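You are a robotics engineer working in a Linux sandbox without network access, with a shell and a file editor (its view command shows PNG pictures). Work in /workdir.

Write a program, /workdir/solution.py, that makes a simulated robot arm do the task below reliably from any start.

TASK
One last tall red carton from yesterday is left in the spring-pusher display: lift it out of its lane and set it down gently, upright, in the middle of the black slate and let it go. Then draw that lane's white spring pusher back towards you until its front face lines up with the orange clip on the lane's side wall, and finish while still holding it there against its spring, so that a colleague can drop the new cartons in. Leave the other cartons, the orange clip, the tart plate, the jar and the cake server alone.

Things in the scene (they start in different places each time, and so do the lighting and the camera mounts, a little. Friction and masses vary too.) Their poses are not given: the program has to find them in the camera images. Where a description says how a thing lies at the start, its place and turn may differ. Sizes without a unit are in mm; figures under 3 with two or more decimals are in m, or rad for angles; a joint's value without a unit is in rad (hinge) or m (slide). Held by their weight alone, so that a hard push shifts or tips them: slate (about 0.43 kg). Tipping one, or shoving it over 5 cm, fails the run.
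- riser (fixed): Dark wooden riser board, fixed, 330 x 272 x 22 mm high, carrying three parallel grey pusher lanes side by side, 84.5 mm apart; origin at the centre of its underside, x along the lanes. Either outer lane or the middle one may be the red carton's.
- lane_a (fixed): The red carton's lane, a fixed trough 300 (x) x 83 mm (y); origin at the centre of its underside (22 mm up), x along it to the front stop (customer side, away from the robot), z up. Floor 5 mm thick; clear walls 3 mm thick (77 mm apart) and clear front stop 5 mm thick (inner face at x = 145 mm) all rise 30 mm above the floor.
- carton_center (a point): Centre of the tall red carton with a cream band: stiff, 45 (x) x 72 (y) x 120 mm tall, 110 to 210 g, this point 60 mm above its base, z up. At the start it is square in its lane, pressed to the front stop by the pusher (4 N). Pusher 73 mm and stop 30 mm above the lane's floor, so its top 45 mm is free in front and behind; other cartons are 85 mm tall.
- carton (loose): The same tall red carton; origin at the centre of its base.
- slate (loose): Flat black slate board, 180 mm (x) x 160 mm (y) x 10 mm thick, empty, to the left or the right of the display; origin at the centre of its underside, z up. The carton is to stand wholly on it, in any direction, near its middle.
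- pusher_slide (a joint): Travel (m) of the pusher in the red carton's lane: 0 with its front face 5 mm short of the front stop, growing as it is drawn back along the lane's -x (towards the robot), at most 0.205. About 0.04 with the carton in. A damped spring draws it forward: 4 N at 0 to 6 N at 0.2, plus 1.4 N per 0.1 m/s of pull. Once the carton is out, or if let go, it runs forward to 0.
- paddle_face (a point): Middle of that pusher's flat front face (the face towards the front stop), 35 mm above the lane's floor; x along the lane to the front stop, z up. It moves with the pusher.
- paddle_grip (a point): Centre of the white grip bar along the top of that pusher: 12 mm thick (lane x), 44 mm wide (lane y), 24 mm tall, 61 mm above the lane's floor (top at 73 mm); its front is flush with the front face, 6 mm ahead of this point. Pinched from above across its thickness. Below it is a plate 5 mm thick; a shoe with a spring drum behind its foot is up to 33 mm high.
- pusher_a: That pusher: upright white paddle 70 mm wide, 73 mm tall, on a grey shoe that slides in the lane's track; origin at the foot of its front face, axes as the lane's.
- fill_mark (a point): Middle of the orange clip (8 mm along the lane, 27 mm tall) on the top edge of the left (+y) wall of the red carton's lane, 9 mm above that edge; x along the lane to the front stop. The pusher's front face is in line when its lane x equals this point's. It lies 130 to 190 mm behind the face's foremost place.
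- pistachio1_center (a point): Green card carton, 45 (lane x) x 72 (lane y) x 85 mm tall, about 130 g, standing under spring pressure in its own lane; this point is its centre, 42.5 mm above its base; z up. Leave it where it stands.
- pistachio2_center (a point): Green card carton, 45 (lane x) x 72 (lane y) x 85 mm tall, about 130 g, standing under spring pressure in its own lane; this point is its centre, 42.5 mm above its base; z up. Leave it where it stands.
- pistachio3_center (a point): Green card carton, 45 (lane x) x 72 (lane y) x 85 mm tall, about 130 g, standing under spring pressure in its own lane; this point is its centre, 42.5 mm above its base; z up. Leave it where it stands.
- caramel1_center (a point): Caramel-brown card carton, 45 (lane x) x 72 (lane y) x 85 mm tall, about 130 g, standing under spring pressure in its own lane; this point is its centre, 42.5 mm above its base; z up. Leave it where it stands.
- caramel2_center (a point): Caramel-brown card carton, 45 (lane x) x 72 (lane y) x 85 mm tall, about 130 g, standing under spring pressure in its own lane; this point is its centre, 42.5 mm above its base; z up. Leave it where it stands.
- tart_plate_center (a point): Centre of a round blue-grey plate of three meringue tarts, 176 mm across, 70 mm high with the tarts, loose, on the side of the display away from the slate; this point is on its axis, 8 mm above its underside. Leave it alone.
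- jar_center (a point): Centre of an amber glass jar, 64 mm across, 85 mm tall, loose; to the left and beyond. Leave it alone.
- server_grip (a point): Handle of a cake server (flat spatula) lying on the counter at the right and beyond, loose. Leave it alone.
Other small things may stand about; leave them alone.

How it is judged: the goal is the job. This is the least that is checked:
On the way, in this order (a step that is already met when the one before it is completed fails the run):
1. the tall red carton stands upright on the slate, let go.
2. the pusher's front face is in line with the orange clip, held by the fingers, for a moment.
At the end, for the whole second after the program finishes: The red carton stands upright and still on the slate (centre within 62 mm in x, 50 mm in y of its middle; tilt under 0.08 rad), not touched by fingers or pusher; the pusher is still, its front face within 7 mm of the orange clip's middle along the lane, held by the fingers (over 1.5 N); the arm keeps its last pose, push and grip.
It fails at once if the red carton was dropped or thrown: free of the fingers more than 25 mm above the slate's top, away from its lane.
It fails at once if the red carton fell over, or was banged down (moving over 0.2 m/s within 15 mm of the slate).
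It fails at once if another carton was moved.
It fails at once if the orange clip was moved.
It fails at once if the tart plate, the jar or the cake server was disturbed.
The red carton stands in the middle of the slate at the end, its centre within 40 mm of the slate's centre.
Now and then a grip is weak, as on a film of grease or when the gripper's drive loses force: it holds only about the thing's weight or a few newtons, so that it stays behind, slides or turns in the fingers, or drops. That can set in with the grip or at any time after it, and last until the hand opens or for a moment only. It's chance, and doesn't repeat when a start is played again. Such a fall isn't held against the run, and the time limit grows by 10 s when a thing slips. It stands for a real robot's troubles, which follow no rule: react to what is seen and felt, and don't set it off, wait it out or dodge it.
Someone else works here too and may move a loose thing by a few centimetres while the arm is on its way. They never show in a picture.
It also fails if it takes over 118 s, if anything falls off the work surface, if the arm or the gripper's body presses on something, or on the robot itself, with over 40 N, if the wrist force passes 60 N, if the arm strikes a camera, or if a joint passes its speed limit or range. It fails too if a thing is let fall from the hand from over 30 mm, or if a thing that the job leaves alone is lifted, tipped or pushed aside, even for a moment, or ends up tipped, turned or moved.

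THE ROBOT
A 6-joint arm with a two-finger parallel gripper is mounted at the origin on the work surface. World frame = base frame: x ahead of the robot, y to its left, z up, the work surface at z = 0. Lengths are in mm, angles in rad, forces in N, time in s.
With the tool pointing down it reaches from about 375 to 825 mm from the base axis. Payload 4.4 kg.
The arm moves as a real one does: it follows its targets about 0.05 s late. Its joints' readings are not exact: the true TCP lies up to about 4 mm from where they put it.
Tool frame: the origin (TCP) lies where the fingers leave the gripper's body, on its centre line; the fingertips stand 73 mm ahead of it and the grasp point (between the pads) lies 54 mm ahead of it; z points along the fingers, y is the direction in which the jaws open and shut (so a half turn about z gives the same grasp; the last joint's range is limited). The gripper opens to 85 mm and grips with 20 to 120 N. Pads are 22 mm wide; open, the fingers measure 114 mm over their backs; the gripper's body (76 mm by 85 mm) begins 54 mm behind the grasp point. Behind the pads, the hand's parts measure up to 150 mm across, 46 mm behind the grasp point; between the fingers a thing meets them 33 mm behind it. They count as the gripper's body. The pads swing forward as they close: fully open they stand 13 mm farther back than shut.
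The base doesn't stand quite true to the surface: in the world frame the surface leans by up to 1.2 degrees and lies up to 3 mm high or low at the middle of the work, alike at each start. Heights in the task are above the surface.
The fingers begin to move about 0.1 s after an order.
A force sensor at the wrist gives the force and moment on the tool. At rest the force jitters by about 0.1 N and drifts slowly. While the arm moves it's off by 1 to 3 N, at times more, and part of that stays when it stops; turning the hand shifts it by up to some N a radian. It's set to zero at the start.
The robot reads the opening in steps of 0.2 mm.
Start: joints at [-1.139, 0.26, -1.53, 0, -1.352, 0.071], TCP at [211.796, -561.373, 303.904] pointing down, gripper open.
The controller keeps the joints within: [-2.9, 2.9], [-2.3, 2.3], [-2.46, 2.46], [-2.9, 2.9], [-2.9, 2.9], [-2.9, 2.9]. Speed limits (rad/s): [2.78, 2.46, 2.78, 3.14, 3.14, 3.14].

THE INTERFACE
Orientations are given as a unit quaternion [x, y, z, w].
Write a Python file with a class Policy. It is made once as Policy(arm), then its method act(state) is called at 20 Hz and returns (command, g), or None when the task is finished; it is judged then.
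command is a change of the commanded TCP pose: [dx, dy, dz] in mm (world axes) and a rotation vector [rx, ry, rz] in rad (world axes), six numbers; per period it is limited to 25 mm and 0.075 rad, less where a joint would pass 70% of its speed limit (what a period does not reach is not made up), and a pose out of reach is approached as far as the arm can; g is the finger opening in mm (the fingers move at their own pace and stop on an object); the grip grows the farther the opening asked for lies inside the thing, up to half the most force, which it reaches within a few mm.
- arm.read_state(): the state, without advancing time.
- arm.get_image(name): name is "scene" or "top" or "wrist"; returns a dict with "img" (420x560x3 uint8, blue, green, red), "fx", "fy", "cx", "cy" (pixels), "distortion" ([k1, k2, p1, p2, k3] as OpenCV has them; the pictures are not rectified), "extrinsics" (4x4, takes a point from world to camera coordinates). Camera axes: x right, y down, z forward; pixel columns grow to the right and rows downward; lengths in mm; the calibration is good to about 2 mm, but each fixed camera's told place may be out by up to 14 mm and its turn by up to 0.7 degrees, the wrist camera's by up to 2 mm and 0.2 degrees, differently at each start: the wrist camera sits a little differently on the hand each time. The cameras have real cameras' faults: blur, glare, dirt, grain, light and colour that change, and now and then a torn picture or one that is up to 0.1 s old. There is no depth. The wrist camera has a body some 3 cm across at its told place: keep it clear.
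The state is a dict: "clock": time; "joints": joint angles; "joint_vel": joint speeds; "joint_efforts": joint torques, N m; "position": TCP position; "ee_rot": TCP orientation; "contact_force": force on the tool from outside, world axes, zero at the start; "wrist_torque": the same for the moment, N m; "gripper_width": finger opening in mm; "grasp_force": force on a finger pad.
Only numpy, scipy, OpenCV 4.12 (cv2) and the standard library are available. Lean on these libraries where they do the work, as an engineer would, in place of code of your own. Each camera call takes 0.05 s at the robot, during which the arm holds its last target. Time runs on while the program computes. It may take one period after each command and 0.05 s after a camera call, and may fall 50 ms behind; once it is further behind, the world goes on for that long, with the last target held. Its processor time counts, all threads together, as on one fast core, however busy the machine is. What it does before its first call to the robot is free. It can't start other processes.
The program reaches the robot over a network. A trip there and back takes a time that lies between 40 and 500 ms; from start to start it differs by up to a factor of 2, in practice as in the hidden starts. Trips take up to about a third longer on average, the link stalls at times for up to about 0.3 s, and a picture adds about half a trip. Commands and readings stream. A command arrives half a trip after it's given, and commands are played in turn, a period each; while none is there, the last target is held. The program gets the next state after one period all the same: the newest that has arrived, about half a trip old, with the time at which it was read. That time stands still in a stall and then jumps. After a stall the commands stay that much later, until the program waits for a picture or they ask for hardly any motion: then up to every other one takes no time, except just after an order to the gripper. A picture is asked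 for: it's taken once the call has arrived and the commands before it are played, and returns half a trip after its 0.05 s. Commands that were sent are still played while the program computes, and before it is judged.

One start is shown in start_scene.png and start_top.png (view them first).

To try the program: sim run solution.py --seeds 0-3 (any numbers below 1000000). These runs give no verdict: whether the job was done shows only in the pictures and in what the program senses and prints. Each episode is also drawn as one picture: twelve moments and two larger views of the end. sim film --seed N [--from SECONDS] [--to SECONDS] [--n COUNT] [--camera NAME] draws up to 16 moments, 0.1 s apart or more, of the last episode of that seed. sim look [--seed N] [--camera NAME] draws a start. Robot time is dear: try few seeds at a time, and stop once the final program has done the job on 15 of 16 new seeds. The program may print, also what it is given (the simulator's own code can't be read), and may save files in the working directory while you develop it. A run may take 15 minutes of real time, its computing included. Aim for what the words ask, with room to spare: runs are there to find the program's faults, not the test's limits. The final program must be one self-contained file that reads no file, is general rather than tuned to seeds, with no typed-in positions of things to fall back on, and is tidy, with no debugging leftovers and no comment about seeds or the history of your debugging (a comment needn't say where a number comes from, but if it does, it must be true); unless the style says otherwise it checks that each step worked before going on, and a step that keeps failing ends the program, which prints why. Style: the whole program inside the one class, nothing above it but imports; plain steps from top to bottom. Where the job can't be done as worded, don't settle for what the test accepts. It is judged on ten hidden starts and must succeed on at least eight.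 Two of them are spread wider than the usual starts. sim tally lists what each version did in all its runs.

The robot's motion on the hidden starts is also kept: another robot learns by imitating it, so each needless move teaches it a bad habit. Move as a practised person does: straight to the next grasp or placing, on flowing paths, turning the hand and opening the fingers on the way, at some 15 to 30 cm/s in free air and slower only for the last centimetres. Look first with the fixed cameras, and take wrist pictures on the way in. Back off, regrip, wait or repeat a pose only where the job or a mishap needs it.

View /workdir/start_scene.png

View /workdir/start_top.png

```bash
cd /workdir; ls -la; sim --help; sim run --help; sim look --help; sim film --help; nproc; python3 -V
```

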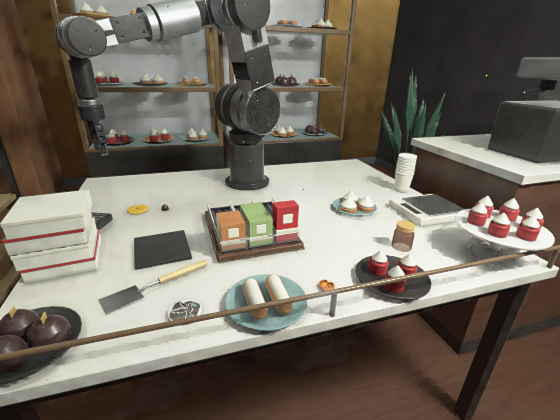

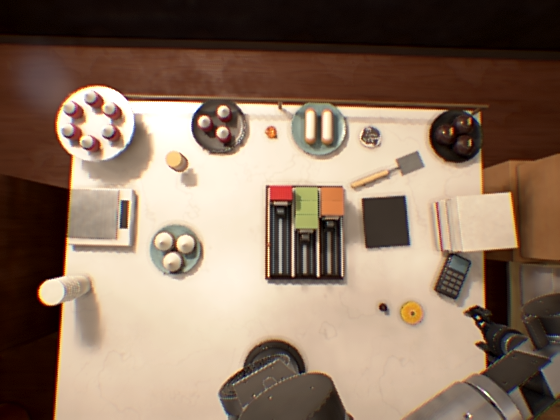

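```text
total 608
drwxr-xr-x  3 agent agent   4096 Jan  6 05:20 .
drwxr-xr-x 23 root  root    4096 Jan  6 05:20 ..
drwxr-xr-x  2 agent agent   4096 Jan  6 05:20 pics
-rw-r--r--  1 agent agent 323938 Jan  1  1970 start_scene.png
-rw-r--r--  1 agent agent 279847 Jan  1  1970 start_top.png
usage: sim [-h] {run,look,film,tally} ...

positional arguments:
  {run,look,film,tally}

options:
  -h, --help            show this help message and exit
usage: sim run [-h] [--seeds SEEDS] [--film] program

positional arguments:
  program

options:
  -h, --help     show this help message and exit
  --seeds SEEDS
  --film
usage: sim look [-h] [--seed SEED] [--camera CAMERA]

options:
  -h, --help       show this help message and exit
  --seed SEED
  --camera CAMERA
usage: sim film [-h] [--seed SEED] [--from START] [--to STOP] [--n N]
                [--camera CAMERA]

options:
  -h, --help       show this help message and exit
  --seed SEED
  --from START
  --to STOP
  --n N
  --camera CAMERA
4
Python 3.13.15
```

```bash
cd /workdir; mkdir -p d; cat > probe.py <<'E'
import numpy as np, cv2, pickle, time, os
class Policy:
    def __init__(s, arm):
        s.arm=arm
    def act(s, st):
        out={'st':st}
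        for n in ['top','scene','wrist']:
            out[n]=s.arm.get_image(n)
            print(n, s.arm.read_state()['clock'])
        k=len([f for f in os.listdir('d') if f.startswith('p')])
        pickle.dump(out,open('d/p%d_%d.pkl'%(k,int(out['top']['img'].sum())%1000),'wb'))
        np.set_printoptions(precision=3,suppress=True)
        if k==0:
            print(st)
            for n in ['top','scene','wrist']:
                print({a:b for a,b in out[n].items() if a!='img'}, np.linalg.inv(out[n]['extrinsics']))
        return None
E
sim run probe.py --seeds 0-0; ls d pics; sim look --seed 1 --camera top;  sim look --seed 1 --camera wrist; sim tally
```

```text
seed 0: ran (3.43 s)
  peaks (forces smoothed over 0.04 s; joint_speed as a share of its limit): {'wrist_N': 0.06, 'joint_speed': 0.0}
  printed:
    top 0.4833
    scene 1.2
    wrist 1.8583
    {'clock': 0.0, 'joints': array([-1.139,  0.261, -1.53 ,  0.   , -1.352,  0.071]), 'joint_vel': array([ 0.001, -0.   , -0.001, -0.001, -0.002,  0.   ]), 'joint_efforts': array([  0.038, -73.092,  46.514,  -1.357,  -0.048,   0.02 ]), 'position': array([ 211.712, -561.155,  303.335]), 'ee_rot': array([ 0.823, -0.569, -0.   , -0.   ]), 'contact_force': array([0., 0., 0.]), 'wrist_torque': array([-0.   , -0.001,  0.001]), 'grasp_force': 0.0, 'gripper_width': 85.37599999999999}
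    {'fx': 341.29375, 'fy': 340.95250000000004, 'cx': 281.18875, 'cy': 210.34875, 'distortion': array([-0.053,  0.061,  0.   ,  0.   , -0.02 ]), 'extrinsics': array([[  -0.013,   -1.   ,    0.008,   -8.104],
           [  -0.998,    0.012,   -0.068,  549.037],
           [   0.067,   -0.009,   -0.998, 1187.077],
           [   0.   ,    0.   ,    0.   ,    1.   ]])} [[  -0.013   -0.998    0.067  467.619]
     [  -1.       0.012   -0.009   -4.166]
     [   0.008   -0.068   -0.998 1221.464]
     [   0.       0.       0.       1.   ]]
    {'fx': 321.71999999999997, 'fy': 321.71999999999997, 'cx': 279.5, 'cy': 209.5, 'distortion': array([0., 0., 0., 0., 0.]), 'extrinsics': array([[   0.315,    0.949,    0.004, -166.519],
           [   0.423,   -0.136,   -0.896, -147.103],
           [  -0.849,    0.284,   -0.445, 1564.255],
           [   0.   ,    0.   ,    0.   ,    1.   ]])} [[   0.315    0.423   -0.849 1443.496]
     [   0.949   -0.136    0.284 -306.424]
     [   0.004   -0.896   -0.445  564.521]
     [   0.       0.       0.       1.   ]]
    {'fx': 369.36666666666673, 'fy': 369.36666666666673, 'cx': 276.93333333333334, 'cy': 209.61666666666667, 'distortion': array([0.043, 0.   , 0.   , 0.   , 0.   ]), 'extrinsics': array([[ -0.936,  -0.352,   0.   ,  -3.798],
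           [ -0.337,   0.896,   0.289, 536.419],
           [ -0.102,   0.27 ,  -0.957, 551.212],
           [  0.   ,   0.   ,   0.   ,   1.   ]])} [[  -0.936   -0.337   -0.102  233.511]
     [  -0.352    0.896    0.27  -630.827]
     [   0.       0.289   -0.957  372.994]
     [   0.       0.       0.       1.   ]]
1 run
d:
p0_962.pkl

pics:
picture: /workdir/pics/look_1.png
picture: /workdir/pics/look_2.png
version 1, probe.py: 1 runs, on seeds 0; peak wrist force 0 N, highest fall 0 mm, largest shift of a thing to be left alone 0 mm
The program as it stands hasn't run.
```

```bash
cd /workdir; sim run probe.py --seeds 1-11 | grep -v -e peaks -e printed | tr '\n' ' '; ls -tr d; cat > m.py <<'E'
import pickle,glob,cv2,numpy as np
fs=sorted(glob.glob('d/p*.pkl'),key=lambda f:int(f[3:].split('_')[0]))
D=[pickle.load(open(f,'rb')) for f in fs]
if __name__=='__main__':
  for n in ['top','scene']:
    im=[d[n]['img'] for d in D]
    cv2.imwrite(n+'.png',np.vstack([np.hstack(im[i:i+3]) for i in range(0,12,3)]))
    for d in D: print(n,np.linalg.inv(d[n]['extrinsics'])[:3,3].round(),d[n]['fx'])
E
python3 m.py
```

View /workdir/top.png

View /workdir/scene.png

View /workdir/pics/look_2.png

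```text
seed 1: ran (3.36 s)     top 0.4917     scene 1.0833     wrist 1.7417 seed 2: ran (3.18 s)     top 0.3917     scene 1.0583     wrist 1.675 seed 3: ran (3.51 s)     top 0.5083     scene 1.1583     wrist 2.0 seed 4: ran (2.98 s)     top 0.4167     scene 1.0167     wrist 1.525 seed 5: ran (3.85 s)     top 0.6     scene 1.425     wrist 2.275 seed 6: ran (3.93 s)     top 0.5333     scene 1.4667     wrist 2.35 seed 7: ran (3.85 s)     top 0.6417     scene 1.4667     wrist 2.2917 seed 8: ran (4.24 s)     top 0.6833     scene 1.6167     wrist 2.6583 seed 9: ran (3.66 s)     top 0.6083     scene 1.4     wrist 2.1 seed 10: ran (3.93 s)     top 0.5583     scene 1.475     wrist 2.3 seed 11: ran (3.88 s)     top 0.6583     scene 1.3667     wrist 2.2917 11 run p0_962.pkl
p1_131.pkl
p2_210.pkl
p3_223.pkl
p4_662.pkl
p5_441.pkl
p6_816.pkl
p7_873.pkl
p8_797.pkl
p9_655.pkl
p10_115.pkl
p11_363.pkl
top [ 468.   -4. 1221.] 341.29375
top [ 440.   10. 1236.] 341.29375
top [ 443.   -5. 1236.] 341.29375
top [ 471.    6. 1250.] 341.29375
top [ 458.   23. 1250.] 341.29375
top [ 454.   19. 1226.] 341.29375
top [ 478.   -5. 1234.] 341.29375
top [ 435.   -4. 1222.] 341.29375
top [ 476.   12. 1239.] 341.29375
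top [ 460.   11. 1245.] 341.29375
top [ 482.   -7. 1248.] 341.29375
top [ 4.47e+02 -1.00e+00  1.25e+03] 341.29375
scene [1443. -306.  565.] 321.71999999999997
scene [1450. -326.  519.] 321.71999999999997
scene [1459. -285.  551.] 321.71999999999997
scene [1462. -308.  544.] 321.71999999999997
scene [1460. -294.  542.] 321.71999999999997
scene [1454. -314.  547.] 321.71999999999997
scene [1447. -306.  556.] 321.71999999999997
scene [1436. -317.  520.] 321.71999999999997
scene [1482. -303.  520.] 321.71999999999997
scene [1446. -295.  533.] 321.71999999999997
scene [1447. -294.  546.] 321.71999999999997
scene [1437. -288.  543.] 321.71999999999997
```

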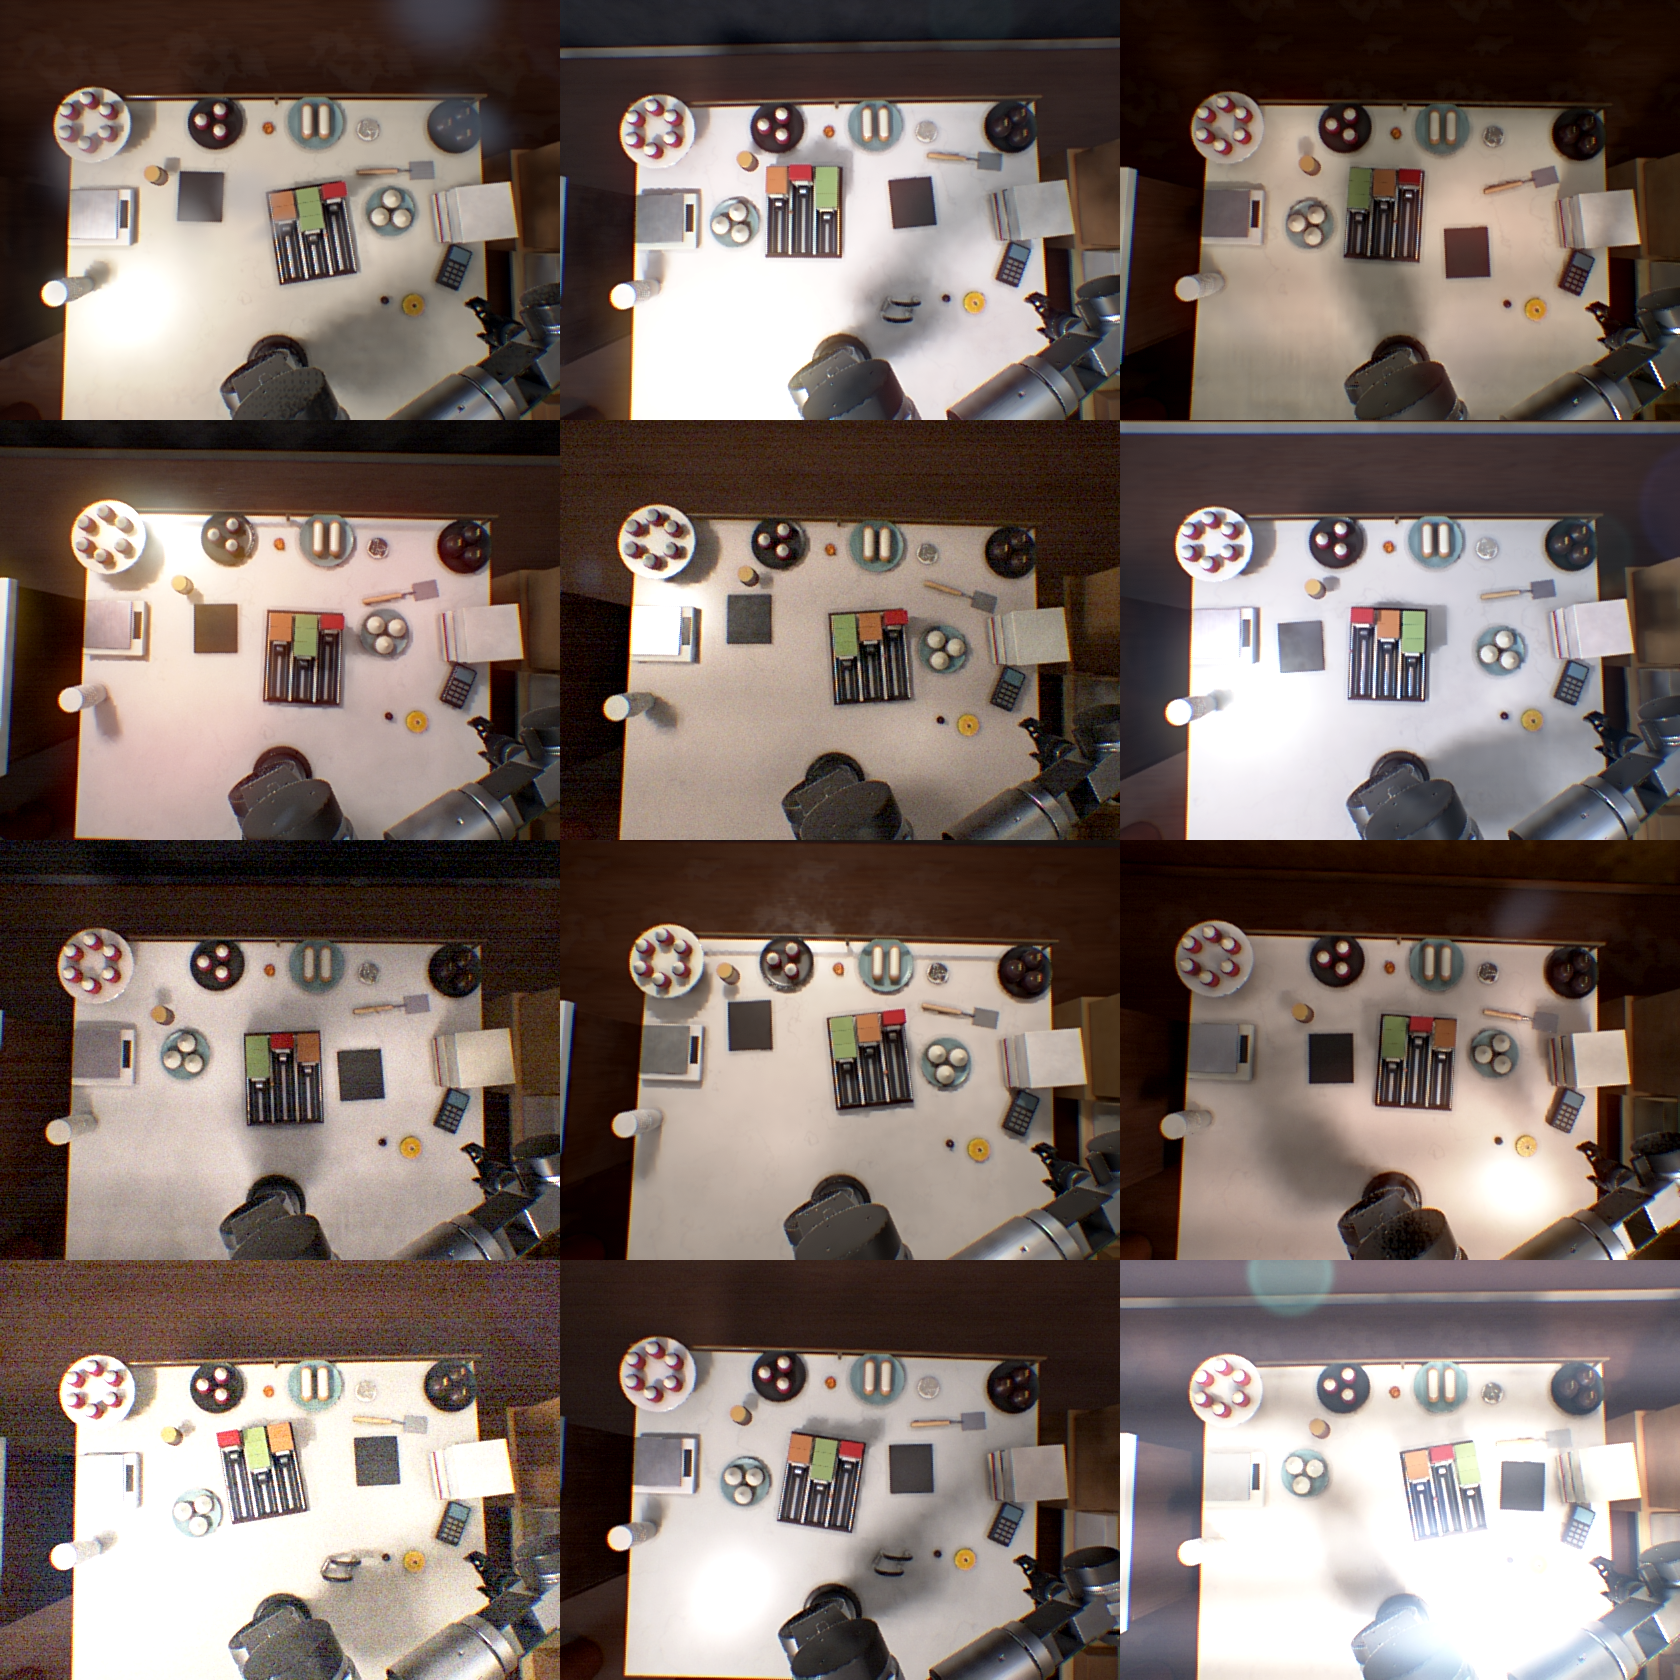

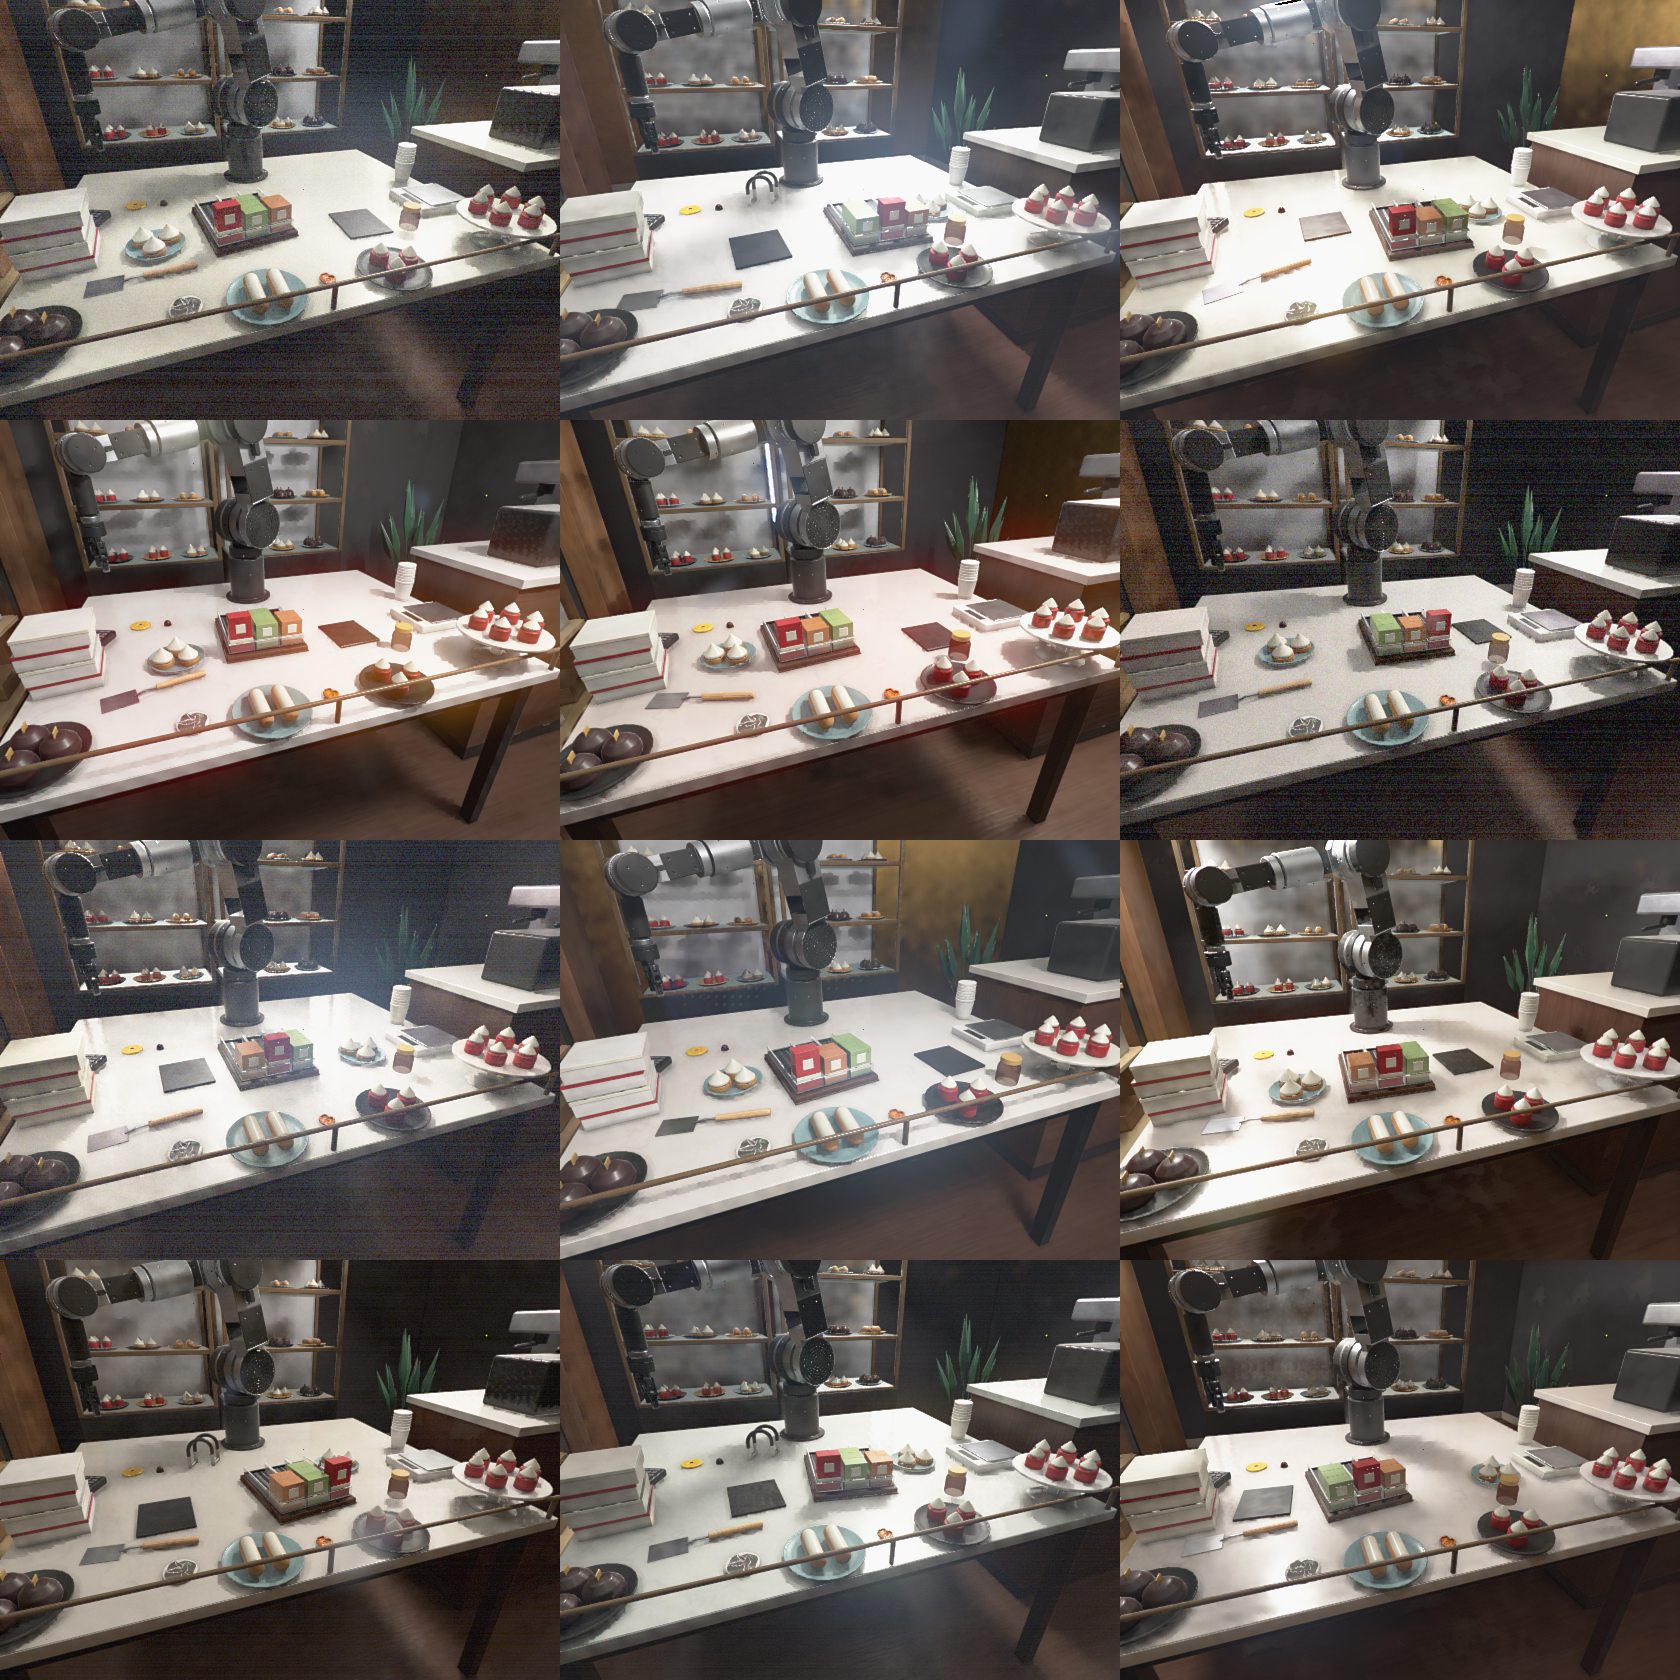

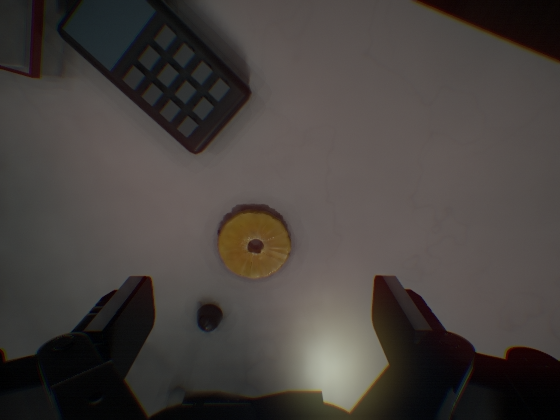

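```bash
cd /workdir; cat > t1.py <<'E'
from m import *
def project(c,P):
    E=c['extrinsics'];q=np.asarray(P,float)@E[:3,:3].T+E[:3,3]
    x,y=q[...,0]/q[...,2],q[...,1]/q[...,2];r=x*x+y*y;k1,k2,p1,p2,k3=c['distortion']
    f=1+r*(k1+r*(k2+r*k3))
    return np.stack([c['fx']*x*f+c['cx'],c['fy']*y*f+c['cy']],-1)
def plan(c,z,s=2):
    X,Y=np.meshgrid(np.arange(900,250,-s),np.arange(550,-550,-s),indexing='ij')
    uv=project(c,np.stack([X,Y,0*X+z],-1)).astype(np.float32)
    return cv2.remap(c['img'],uv,None,cv2.INTER_CUBIC)
if __name__=='__main__':
    im=[plan(d['top'],22) for d in D]
    cv2.imwrite('o.png',np.vstack([np.hstack(im[i:i+3]) for i in range(0,12,3)]))
E
python3 t1.py
```

View /workdir/o.png

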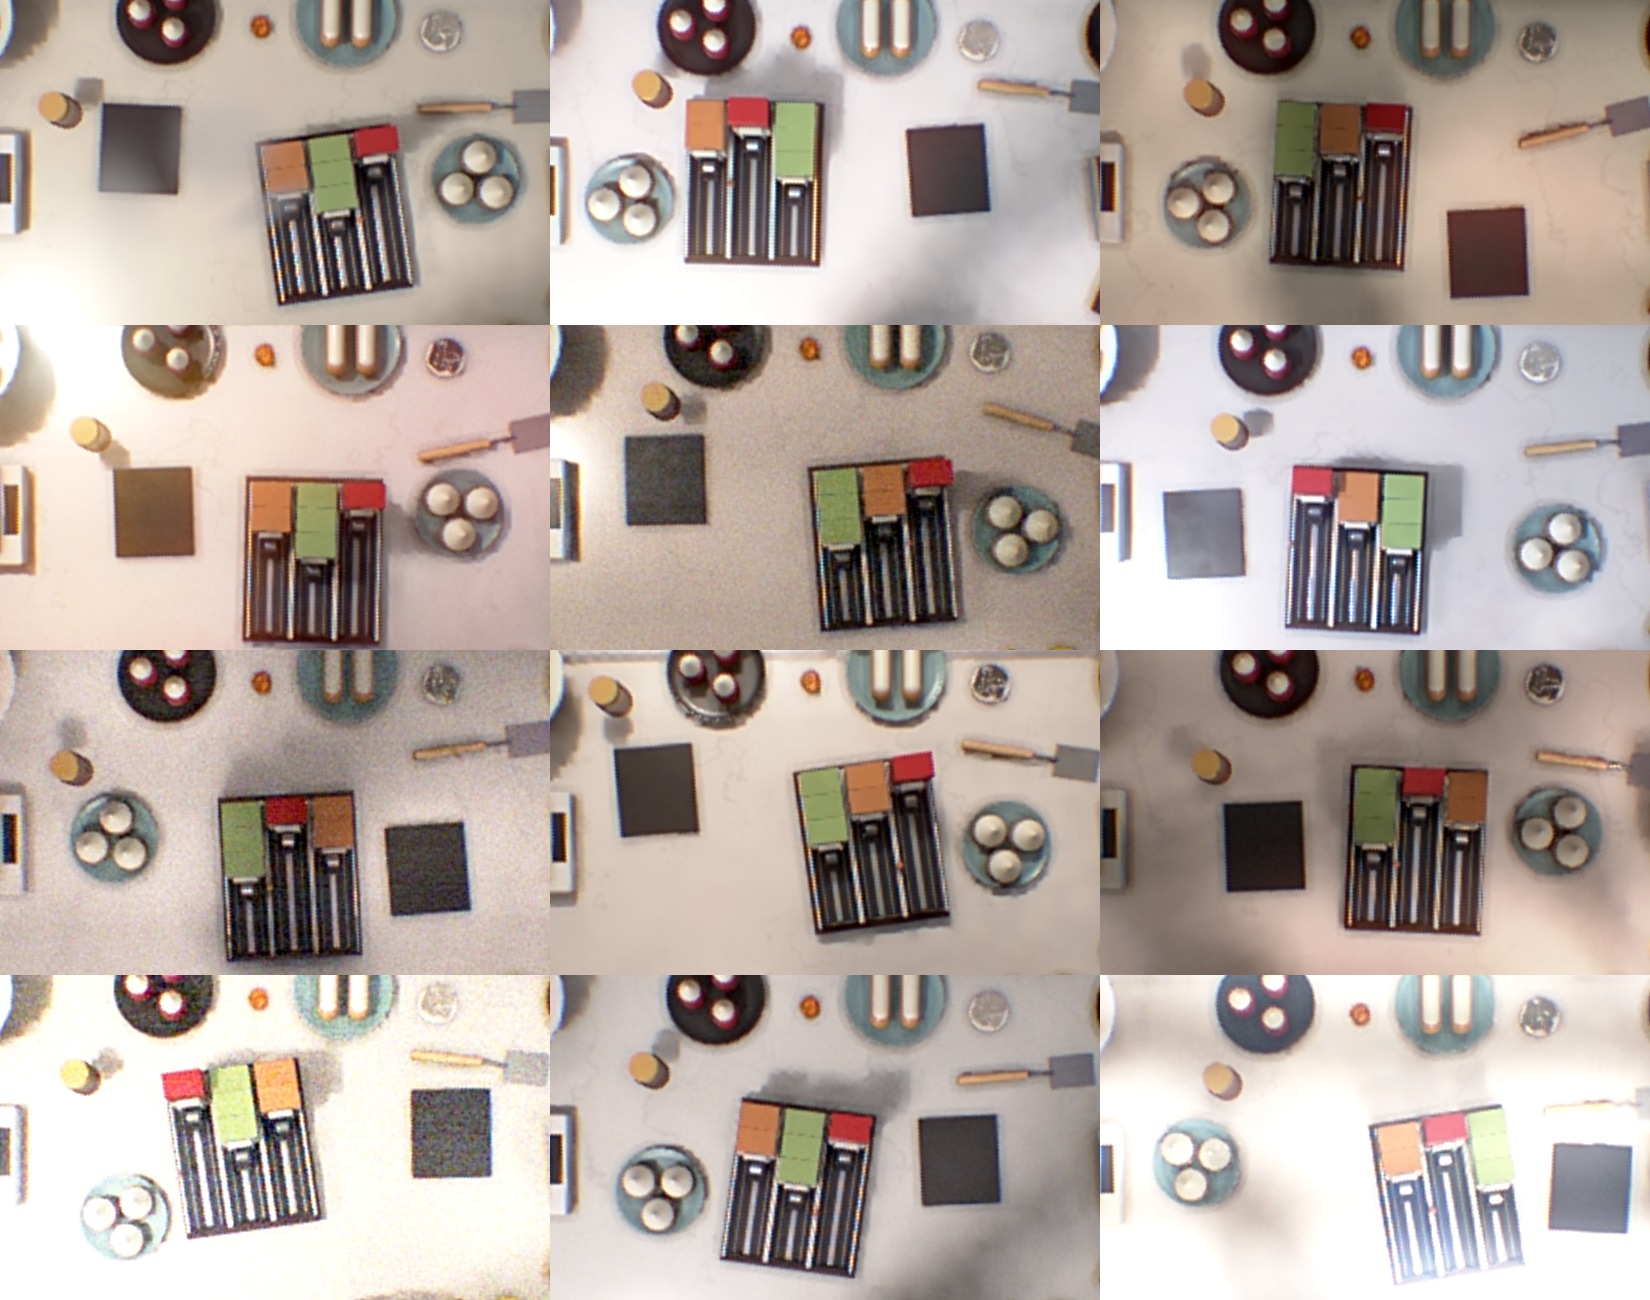

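```bash
cd /workdir; cat > t2.py <<'E'
from t1 import *
import time
def rot(a): c,s=np.cos(a),np.sin(a);return np.array([[c,-s,0],[s,c,0],[0,0,1]])
def sample(c,img,P): return cv2.remap(img,project(c,P).astype(np.float32),None,cv2.INTER_LINEAR,borderMode=cv2.BORDER_REPLICATE)
def find_rect(c,centre,span,size,step,yaws):
    g=np.log(cv2.GaussianBlur(c['img'].min(2).astype(np.float32),(0,0),.8)+20)
    hx,hy=[int(round(s/2/step)) for s in size]
    nx,ny=[int(s/step) for s in span]
    I,J=np.mgrid[-nx-hx:nx+hx+1,-ny-hy:ny+hy+1]
    grid=np.stack([I,J,0*I],-1)*float(step)
    best=(-9,)
    for a in yaws:
        P=centre+grid@rot(a).T
        v=sample(c,g,P)
        gx=cv2.blur(np.clip(cv2.Sobel(v,-1,0,1,scale=.25),-.4,.4),(2*hy-3,1));gy=cv2.blur(np.clip(cv2.Sobel(v,-1,1,0,scale=.25),-.4,.4),(1,2*hx-3))
        S=np.stack([-gx[:-2*hx,hy:-hy],gx[2*hx:,hy:-hy],-gy[hx:-hx,:-2*hy],gy[hx:-hx,2*hy:]])
        s=S.mean(0)+S.min(0)
        i,j=np.unravel_index(s.argmax(),s.shape)
        if s[i,j]>best[0]: best=(s[i,j],P[i+hx,j+hy],a,np.sort(s[(abs(I[hx:-hx,hy:-hy]-i+nx)>10)|(abs(J[hx:-hx,hy:-hy]-j+ny)>10)])[-1])
    return best
np.set_printoptions(precision=2,suppress=True)
for d in D:
    t=time.time();c=d['top']
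    r=find_rect(c,np.array([560,0,22.]),(250,400),(330,272),4,np.arange(-.5,.51,.04))
    s=find_rect(c,np.array([560,0,10.]),(250,550),(180,160),4,np.arange(-.5,.51,.05))
    print(r,s,time.time()-t)
E
python3 t2.py | sed 's/np.float..//g'
```

```text
((0.5775132), array([ 473.76, -133.34,   22.  ]), (0.13999999999999968), (0.23873264)) ((0.6314686), array([601.76, 274.26,  10.  ]), (-0.0500000000000001), (0.25720602)) 0.1201314926147461
((0.63102674), array([538.8 , 140.45,  22.  ]), (-0.02000000000000024), (0.24699624)) ((0.8), array([ 560.41, -248.29,   10.  ]), (0.04999999999999982), (0.30348176)) 0.10993504524230957
((0.5880814), array([528.14,  70.04,  22.  ]), (-0.06000000000000022), (0.27388042)) ((0.8), array([ 395.22, -228.52,   10.  ]), (0.04999999999999982), (0.44685185)) 0.11230874061584473
((0.5791724), array([431.67, -68.43,  22.  ]), (-0.06000000000000022), (0.22275856)) ((0.78834593), array([527.83, 242.7 ,  10.  ]), (0.04999999999999982), (0.5725968)) 0.11554813385009766
((0.6653255), array([ 462.42, -110.05,   22.  ]), (0.05999999999999972), (0.24964988)) ((0.79305995), array([592., 320.,  10.]), (-1.1102230246251565e-16), (0.33742976)) 0.11635494232177734
((0.64076746), array([452.58,  30.15,  22.  ]), (-0.02000000000000024), (0.24892208)) ((0.7391528), array([482.68, 344.57,  10.  ]), (0.04999999999999982), (0.2878194)) 0.11144542694091797
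((0.61512756), array([448.58, -30.23,  22.  ]), (0.019999999999999796), (0.22592364)) ((0.8), array([ 463.13, -305.22,   10.  ]), (0.04999999999999982), (0.4149944)) 0.10997152328491211
((0.61867404), array([512.67, -89.17,  22.  ]), (0.09999999999999964), (0.23230225)) ((0.8), array([621.98, 343.91,  10.  ]), (0.09999999999999987), (0.36473757)) 0.11477971076965332
((0.7863151), array([503.3 , -76.74,  22.  ]), (-0.06000000000000022), (0.2741267)) ((0.8), array([508., 224.,  10.]), (-1.1102230246251565e-16), (0.41526467)) 0.1164400577545166
((0.54269433), array([559.55,  60.53,  22.  ]), (0.13999999999999968), (0.23348781)) ((0.8), array([ 584., -356.,   10.]), (-1.1102230246251565e-16), (0.30421)) 0.10995960235595703
((0.69077766), array([476.43,  48.59,  22.  ]), (-0.1000000000000002), (0.22220281)) ((0.8), array([ 529.45, -269.86,   10.  ]), (0.04999999999999982), (0.27243173)) 0.09902024269104004
((0.28535405), array([ 463.  , -142.93,   22.  ]), (0.13999999999999968), (0.13435115)) ((0.7238483), array([ 474.29, -432.26,   10.  ]), (-0.0500000000000001), (0.15170097)) 0.11294722557067871
```

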